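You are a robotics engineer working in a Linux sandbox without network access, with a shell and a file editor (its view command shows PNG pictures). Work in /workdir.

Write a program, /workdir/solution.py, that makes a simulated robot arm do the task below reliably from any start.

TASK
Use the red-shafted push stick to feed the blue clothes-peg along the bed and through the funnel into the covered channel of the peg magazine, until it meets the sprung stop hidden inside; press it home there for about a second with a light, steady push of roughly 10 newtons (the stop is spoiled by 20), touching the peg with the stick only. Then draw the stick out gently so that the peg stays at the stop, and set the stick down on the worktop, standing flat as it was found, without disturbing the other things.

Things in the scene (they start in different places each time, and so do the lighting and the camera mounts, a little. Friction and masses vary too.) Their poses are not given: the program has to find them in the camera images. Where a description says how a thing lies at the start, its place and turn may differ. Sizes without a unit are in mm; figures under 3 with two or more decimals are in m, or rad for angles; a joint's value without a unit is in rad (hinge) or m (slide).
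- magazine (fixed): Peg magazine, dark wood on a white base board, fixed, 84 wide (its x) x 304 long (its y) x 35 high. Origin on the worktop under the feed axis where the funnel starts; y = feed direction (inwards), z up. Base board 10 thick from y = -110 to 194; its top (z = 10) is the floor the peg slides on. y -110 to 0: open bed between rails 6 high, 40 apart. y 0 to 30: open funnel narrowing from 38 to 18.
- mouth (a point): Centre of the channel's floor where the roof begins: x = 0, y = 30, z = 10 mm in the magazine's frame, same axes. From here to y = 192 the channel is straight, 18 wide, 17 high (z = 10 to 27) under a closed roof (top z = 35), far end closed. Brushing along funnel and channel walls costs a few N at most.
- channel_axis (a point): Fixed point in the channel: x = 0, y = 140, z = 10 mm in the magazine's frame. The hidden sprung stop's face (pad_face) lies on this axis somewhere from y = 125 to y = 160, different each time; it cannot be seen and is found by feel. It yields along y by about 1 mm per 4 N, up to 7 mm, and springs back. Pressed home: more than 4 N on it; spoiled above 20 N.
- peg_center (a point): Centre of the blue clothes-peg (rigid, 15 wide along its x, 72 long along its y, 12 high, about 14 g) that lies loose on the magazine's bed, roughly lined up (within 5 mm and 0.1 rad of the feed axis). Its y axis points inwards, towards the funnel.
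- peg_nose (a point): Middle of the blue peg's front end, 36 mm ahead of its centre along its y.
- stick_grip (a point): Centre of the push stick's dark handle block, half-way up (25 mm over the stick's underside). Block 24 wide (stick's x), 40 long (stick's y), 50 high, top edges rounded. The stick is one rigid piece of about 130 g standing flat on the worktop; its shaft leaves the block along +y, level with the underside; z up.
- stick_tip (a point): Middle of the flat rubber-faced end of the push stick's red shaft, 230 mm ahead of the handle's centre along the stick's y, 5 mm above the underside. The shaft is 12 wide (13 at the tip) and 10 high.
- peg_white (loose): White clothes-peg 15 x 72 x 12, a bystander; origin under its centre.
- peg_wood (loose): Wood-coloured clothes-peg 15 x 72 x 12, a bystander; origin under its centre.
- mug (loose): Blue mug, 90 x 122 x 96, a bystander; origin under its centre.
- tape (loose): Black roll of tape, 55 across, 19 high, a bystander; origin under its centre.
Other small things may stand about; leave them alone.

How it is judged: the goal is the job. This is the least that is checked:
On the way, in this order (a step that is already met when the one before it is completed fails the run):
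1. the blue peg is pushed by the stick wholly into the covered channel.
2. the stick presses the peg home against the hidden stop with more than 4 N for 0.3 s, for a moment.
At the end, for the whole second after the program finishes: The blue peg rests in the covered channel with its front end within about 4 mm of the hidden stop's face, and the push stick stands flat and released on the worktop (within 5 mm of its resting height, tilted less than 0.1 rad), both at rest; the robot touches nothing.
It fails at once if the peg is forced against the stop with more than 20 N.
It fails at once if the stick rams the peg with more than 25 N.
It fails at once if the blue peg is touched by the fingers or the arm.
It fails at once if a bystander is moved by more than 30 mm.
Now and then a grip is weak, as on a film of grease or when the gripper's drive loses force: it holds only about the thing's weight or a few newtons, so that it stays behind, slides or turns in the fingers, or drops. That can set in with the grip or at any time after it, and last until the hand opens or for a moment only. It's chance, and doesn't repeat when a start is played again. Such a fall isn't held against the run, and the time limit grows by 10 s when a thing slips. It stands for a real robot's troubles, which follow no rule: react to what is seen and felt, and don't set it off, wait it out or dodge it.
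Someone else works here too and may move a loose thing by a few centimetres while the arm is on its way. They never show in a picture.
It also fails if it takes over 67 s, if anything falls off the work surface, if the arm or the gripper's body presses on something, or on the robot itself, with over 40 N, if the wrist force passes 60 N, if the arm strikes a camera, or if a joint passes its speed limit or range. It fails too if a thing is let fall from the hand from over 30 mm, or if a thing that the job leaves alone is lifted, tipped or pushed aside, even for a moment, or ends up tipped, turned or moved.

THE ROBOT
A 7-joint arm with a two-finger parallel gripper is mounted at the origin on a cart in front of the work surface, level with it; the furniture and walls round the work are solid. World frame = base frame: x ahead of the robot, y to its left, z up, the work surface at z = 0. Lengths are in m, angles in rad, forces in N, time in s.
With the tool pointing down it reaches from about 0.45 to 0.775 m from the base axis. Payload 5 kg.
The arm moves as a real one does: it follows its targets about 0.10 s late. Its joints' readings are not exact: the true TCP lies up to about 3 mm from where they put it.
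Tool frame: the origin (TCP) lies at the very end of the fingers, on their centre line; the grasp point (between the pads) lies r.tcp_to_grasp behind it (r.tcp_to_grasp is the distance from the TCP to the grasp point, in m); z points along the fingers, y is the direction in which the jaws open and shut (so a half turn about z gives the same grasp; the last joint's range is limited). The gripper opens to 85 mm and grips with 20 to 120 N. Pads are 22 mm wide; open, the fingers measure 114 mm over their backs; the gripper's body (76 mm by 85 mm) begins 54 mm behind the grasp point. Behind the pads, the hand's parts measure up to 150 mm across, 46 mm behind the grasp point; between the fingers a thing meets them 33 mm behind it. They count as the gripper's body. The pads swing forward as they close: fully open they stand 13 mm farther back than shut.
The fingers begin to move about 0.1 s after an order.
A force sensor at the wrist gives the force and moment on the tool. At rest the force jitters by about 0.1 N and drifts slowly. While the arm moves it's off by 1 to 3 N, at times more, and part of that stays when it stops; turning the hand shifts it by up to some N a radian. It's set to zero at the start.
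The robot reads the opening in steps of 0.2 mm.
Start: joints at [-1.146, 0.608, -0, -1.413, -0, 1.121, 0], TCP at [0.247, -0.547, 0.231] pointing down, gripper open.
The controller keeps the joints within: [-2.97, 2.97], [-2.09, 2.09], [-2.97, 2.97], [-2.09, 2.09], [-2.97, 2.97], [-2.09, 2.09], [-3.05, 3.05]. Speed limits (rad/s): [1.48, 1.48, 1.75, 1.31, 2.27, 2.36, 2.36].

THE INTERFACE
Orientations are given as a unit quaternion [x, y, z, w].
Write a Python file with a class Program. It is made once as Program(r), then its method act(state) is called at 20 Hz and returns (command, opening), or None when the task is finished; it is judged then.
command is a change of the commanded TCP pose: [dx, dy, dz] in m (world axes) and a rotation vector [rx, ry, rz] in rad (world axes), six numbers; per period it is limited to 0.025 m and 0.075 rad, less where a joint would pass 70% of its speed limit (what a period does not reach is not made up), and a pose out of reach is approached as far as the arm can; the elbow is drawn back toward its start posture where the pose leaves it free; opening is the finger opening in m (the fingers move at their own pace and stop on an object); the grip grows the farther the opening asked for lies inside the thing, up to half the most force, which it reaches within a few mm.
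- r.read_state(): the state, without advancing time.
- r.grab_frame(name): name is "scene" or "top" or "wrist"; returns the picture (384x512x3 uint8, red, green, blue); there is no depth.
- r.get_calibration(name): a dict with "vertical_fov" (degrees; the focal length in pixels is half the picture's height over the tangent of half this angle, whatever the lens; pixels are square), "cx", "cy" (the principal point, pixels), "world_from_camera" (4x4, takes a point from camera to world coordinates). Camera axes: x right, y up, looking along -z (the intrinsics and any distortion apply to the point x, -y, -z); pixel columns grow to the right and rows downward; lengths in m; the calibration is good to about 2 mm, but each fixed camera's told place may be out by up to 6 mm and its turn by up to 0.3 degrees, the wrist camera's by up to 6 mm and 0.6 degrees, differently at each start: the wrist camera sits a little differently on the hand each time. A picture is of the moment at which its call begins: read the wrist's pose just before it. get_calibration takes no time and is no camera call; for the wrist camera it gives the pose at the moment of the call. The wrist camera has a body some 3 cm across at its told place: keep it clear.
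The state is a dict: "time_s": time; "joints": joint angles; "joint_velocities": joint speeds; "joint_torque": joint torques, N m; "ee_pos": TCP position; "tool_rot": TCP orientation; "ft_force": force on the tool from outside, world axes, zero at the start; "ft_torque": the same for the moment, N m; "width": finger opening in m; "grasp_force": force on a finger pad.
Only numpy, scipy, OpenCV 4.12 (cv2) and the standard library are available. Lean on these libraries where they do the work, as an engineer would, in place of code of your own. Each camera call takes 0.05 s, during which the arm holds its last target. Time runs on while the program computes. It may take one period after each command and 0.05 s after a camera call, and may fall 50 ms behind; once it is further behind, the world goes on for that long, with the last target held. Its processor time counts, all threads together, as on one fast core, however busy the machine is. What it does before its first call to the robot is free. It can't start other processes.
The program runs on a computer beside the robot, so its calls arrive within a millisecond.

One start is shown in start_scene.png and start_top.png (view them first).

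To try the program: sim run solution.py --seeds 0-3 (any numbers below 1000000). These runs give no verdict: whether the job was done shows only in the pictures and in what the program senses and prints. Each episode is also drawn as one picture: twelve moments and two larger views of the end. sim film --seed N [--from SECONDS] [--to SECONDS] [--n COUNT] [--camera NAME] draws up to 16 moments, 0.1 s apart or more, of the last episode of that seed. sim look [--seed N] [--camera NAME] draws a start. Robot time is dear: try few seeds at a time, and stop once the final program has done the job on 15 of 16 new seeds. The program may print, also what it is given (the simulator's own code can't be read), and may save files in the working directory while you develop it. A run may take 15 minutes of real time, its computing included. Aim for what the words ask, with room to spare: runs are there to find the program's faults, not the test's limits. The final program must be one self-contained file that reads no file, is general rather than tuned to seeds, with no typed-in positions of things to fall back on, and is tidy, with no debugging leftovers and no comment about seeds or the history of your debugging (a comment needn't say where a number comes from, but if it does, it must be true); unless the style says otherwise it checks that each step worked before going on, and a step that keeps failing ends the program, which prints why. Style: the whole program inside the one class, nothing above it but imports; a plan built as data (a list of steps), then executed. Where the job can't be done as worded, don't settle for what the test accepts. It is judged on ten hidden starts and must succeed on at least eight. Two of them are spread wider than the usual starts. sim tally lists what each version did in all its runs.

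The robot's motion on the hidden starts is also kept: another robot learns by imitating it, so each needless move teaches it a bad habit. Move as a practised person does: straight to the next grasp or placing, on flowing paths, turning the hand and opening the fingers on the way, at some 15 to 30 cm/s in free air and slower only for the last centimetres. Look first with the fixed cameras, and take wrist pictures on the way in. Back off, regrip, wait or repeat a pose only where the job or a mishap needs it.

View /workdir/start_scene.png

View /workdir/start_top.png

```bash
cd /workdir; ls -la; sim --help; sim run --help; sim look --help; sim film --help; nproc; python3 -c "import numpy, scipy, cv2; print(numpy.__version__, scipy.__version__, cv2.__version__)"
```

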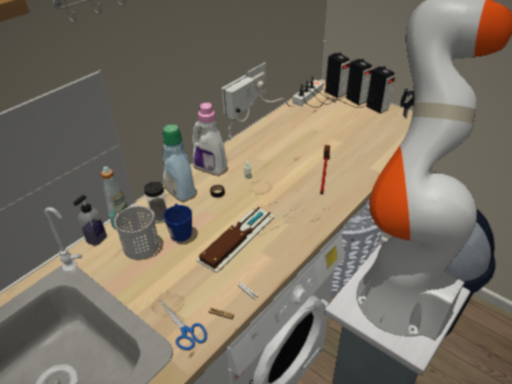

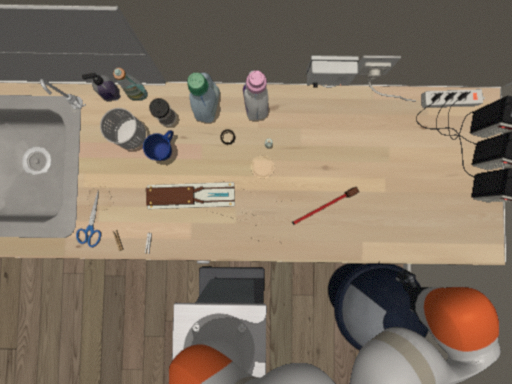

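```text
total 524
drwxr-xr-x  3 agent agent   4096 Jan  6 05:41 .
drwxr-xr-x 23 root  root    4096 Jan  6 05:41 ..
drwxr-xr-x  2 agent agent   4096 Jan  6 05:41 pics
-rw-r--r--  1 agent agent 227552 Jan  1  1970 start_scene.png
-rw-r--r--  1 agent agent 293127 Jan  1  1970 start_top.png
usage: sim [-h] {run,look,film,tally} ...

positional arguments:
  {run,look,film,tally}

options:
  -h, --help            show this help message and exit
usage: sim run [-h] [--seeds SEEDS] [--film] program

positional arguments:
  program

options:
  -h, --help     show this help message and exit
  --seeds SEEDS
  --film
usage: sim look [-h] [--seed SEED] [--camera CAMERA]

options:
  -h, --help       show this help message and exit
  --seed SEED
  --camera CAMERA
usage: sim film [-h] [--seed SEED] [--from START] [--to STOP] [--n N]
                [--camera CAMERA]

options:
  -h, --help       show this help message and exit
  --seed SEED
  --from START
  --to STOP
  --n N
  --camera CAMERA
4
2.3.5 1.16.1 4.12.0
```

```bash
cd /workdir; for s in 0 1 2 3 4 5; do sim look --seed $s --camera top; done; sim look --seed 0 --camera wrist; sim look --seed 0; ls -la pics; sim tally
```

```text
picture: /workdir/pics/look_1.png
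picture: /workdir/pics/look_2.png
picture: /workdir/pics/look_3.png
picture: /workdir/pics/look_4.png
picture: /workdir/pics/look_5.png
picture: /workdir/pics/look_6.png
picture: /workdir/pics/look_7.png
picture: /workdir/pics/look_8.png
total 2288
drwxr-xr-x 2 agent agent   4096 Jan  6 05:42 .
drwxr-xr-x 3 agent agent   4096 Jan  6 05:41 ..
-rw-r--r-- 1 agent agent 293374 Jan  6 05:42 look_1.png
-rw-r--r-- 1 agent agent 297786 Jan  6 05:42 look_2.png
-rw-r--r-- 1 agent agent 298782 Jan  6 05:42 look_3.png
-rw-r--r-- 1 agent agent 294733 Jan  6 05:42 look_4.png
-rw-r--r-- 1 agent agent 299145 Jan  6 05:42 look_5.png
-rw-r--r-- 1 agent agent 300721 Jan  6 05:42 look_6.png
-rw-r--r-- 1 agent agent 305097 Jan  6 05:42 look_7.png
-rw-r--r-- 1 agent agent 229807 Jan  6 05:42 look_8.png
no runs yet
```

```bash
cd /workdir; python3 -c "
import cv2,numpy as np
I=[cv2.imread(f'pics/look_{i}.png') for i in range(1,9)]
print([i.shape for i in I])
cv2.imwrite('m.png',np.vstack([np.hstack(I[0:3]),np.hstack(I[3:6]),np.hstack([I[6],I[7],I[7]*0])]))"
```

View /workdir/m.png

```text
[(384, 512, 3), (384, 512, 3), (384, 512, 3), (384, 512, 3), (384, 512, 3), (384, 512, 3), (384, 512, 3), (384, 512, 3)]
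```

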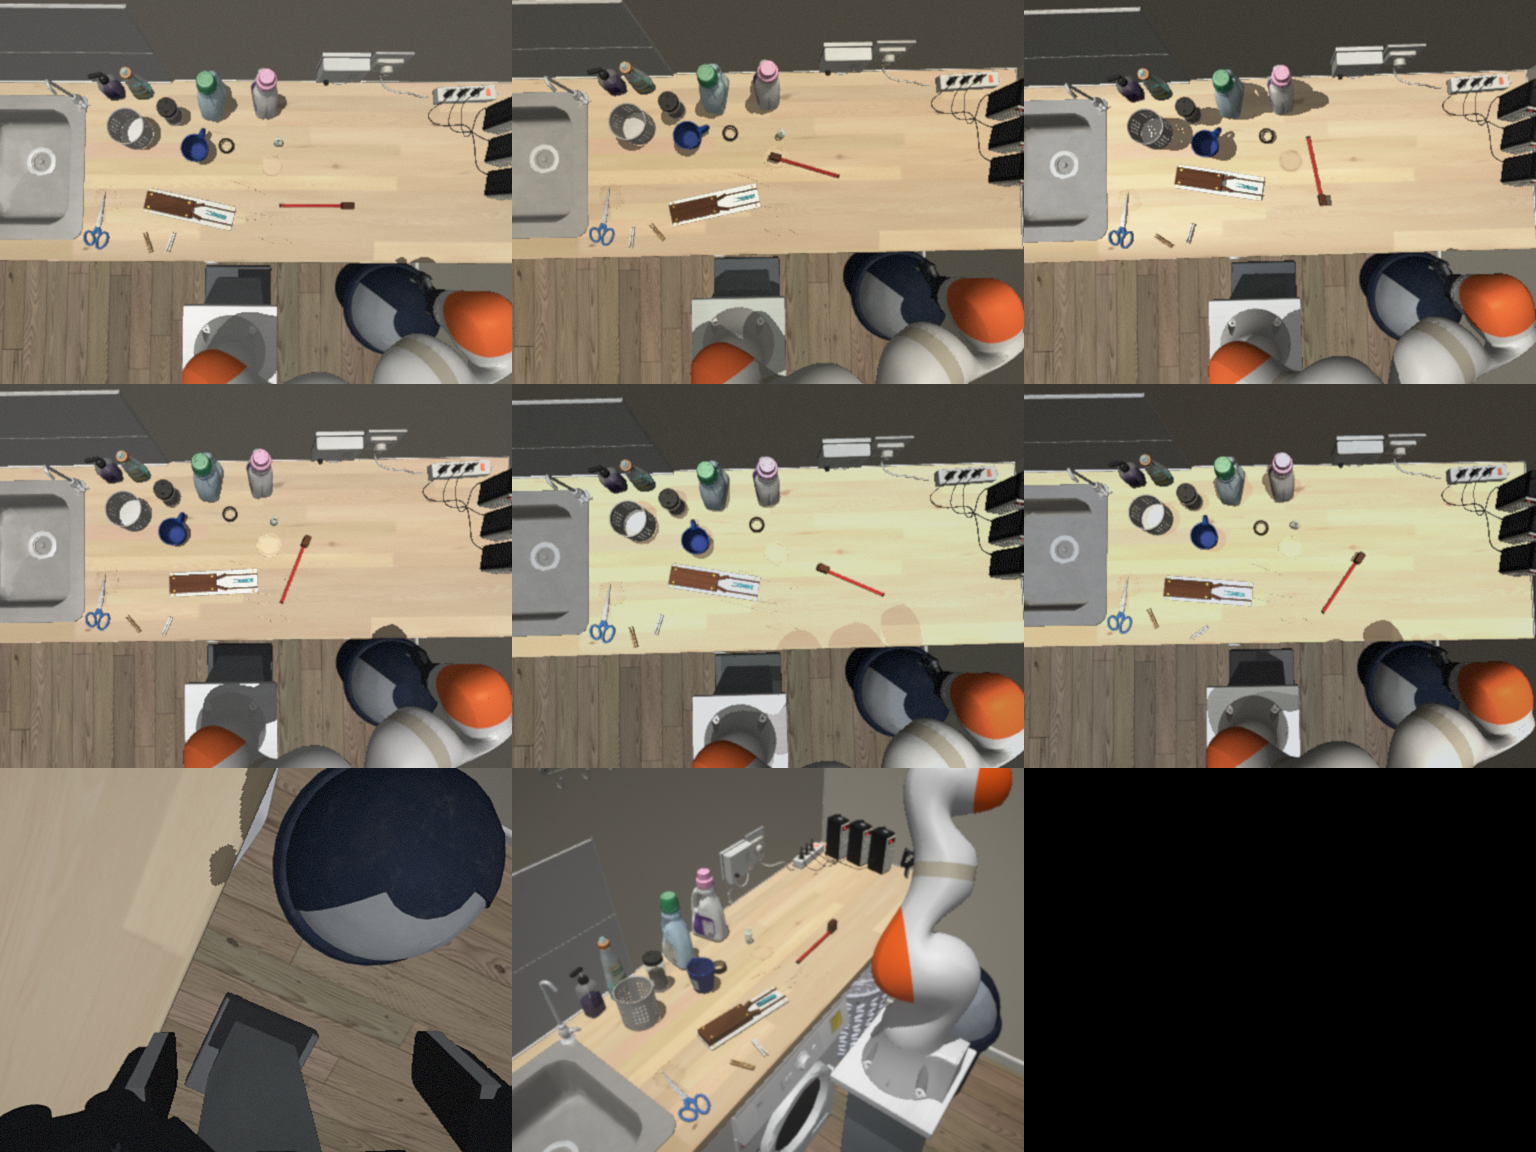

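```bash
cd /workdir; mkdir -p d; cat > probe.py <<'E'
import numpy as np, cv2, pickle, time, glob
class Program:
    def __init__(s,r):
        s.r=r
        st=r.read_state()
        d={'state':st}
        for n in ['top','scene','wrist']:
            d[n]=(r.grab_frame(n),r.get_calibration(n))
        k=len(glob.glob('/workdir/d/p*.pkl'))
        pickle.dump(d,open(f'/workdir/d/p{k}.pkl','wb'))
        if k==0:
            np.set_printoptions(precision=4,suppress=True)
            print(st,r.tcp_to_grasp,[x for x in dir(r) if x[0]!='_'])
            for n in ['top','scene','wrist']: print(n,d[n][1])
    def act(s,st): return None
E
time sim run probe.py --seeds 0-1; ls d
```

```text
seed 0: ran (1.45 s)
  peaks (forces smoothed over 0.04 s; joint_speed as a share of its limit): {'wrist_N': 0.03, 'joint_speed': 0.0}
seed 1: ran (1.45 s)
  peaks (forces smoothed over 0.04 s; joint_speed as a share of its limit): {'wrist_N': 0.03, 'joint_speed': 0.0}
  printed:
    {'time_s': 0.0, 'joints': array([-1.146 ,  0.6078,  0.    , -1.4132,  0.    ,  1.1206, -0.    ]), 'joint_velocities': array([-0.0021,  0.    ,  0.0029,  0.0022,  0.0013,  0.0018,  0.0013]), 'joint_torque': array([ -0.0314, -58.2539,  -0.4473,  23.9085,  -0.6056,   0.0291,
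             0.0349]), 'ee_pos': array([ 0.2473, -0.5467,  0.2313]), 'tool_rot': array([ 0.8403, -0.5422, -0.    , -0.    ]), 'ft_force': array([0., 0., 0.]), 'ft_torque': array([ 0.0054, -0.0124,  0.0037]), 'grasp_force': 0.0, 'width': 0.085383} 0.0187 ['IKError', 'get_calibration', 'grab_frame', 'read_state', 'tcp_to_grasp']
    top {'vertical_fov': 51.89928620166829, 'cx': 252.44613216339428, 'cy': 188.38868565562876, 'world_from_camera': array([[-0.0193,  0.9995, -0.0266,  0.4837],
           [-0.9998, -0.0191,  0.0065, -0.0834],
           [ 0.006 ,  0.0267,  0.9996,  1.3577],
           [ 0.    ,  0.    ,  0.    ,  1.    ]])}
    scene {'vertical_fov': 44.61944442989961, 'cx': 266.84397581962156, 'cy': 191.19978521959203, 'world_from_camera': array([[-0.7743,  0.4153, -0.4776, -0.2067],
           [-0.6329, -0.5135,  0.5795,  0.8615],
           [-0.0046,  0.7509,  0.6604,  1.1044],
           [ 0.    ,  0.    ,  0.    ,  1.    ]])}
    wrist {'vertical_fov': 52.332879997583206, 'cx': 248.77879499685184, 'cy': 193.25398820739767, 'world_from_camera': array([[-0.9115,  0.3972,  0.1072,  0.2863],
           [-0.4114, -0.8795, -0.2392, -0.5998],
           [-0.0007, -0.2621,  0.965 ,  0.3733],
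           [ 0.    ,  0.    ,  0.    ,  1.    ]])}
2 run
p0.pkl
p1.pkl

real	0m3.973s
user	0m0.036s
sys	0m0.012s
```

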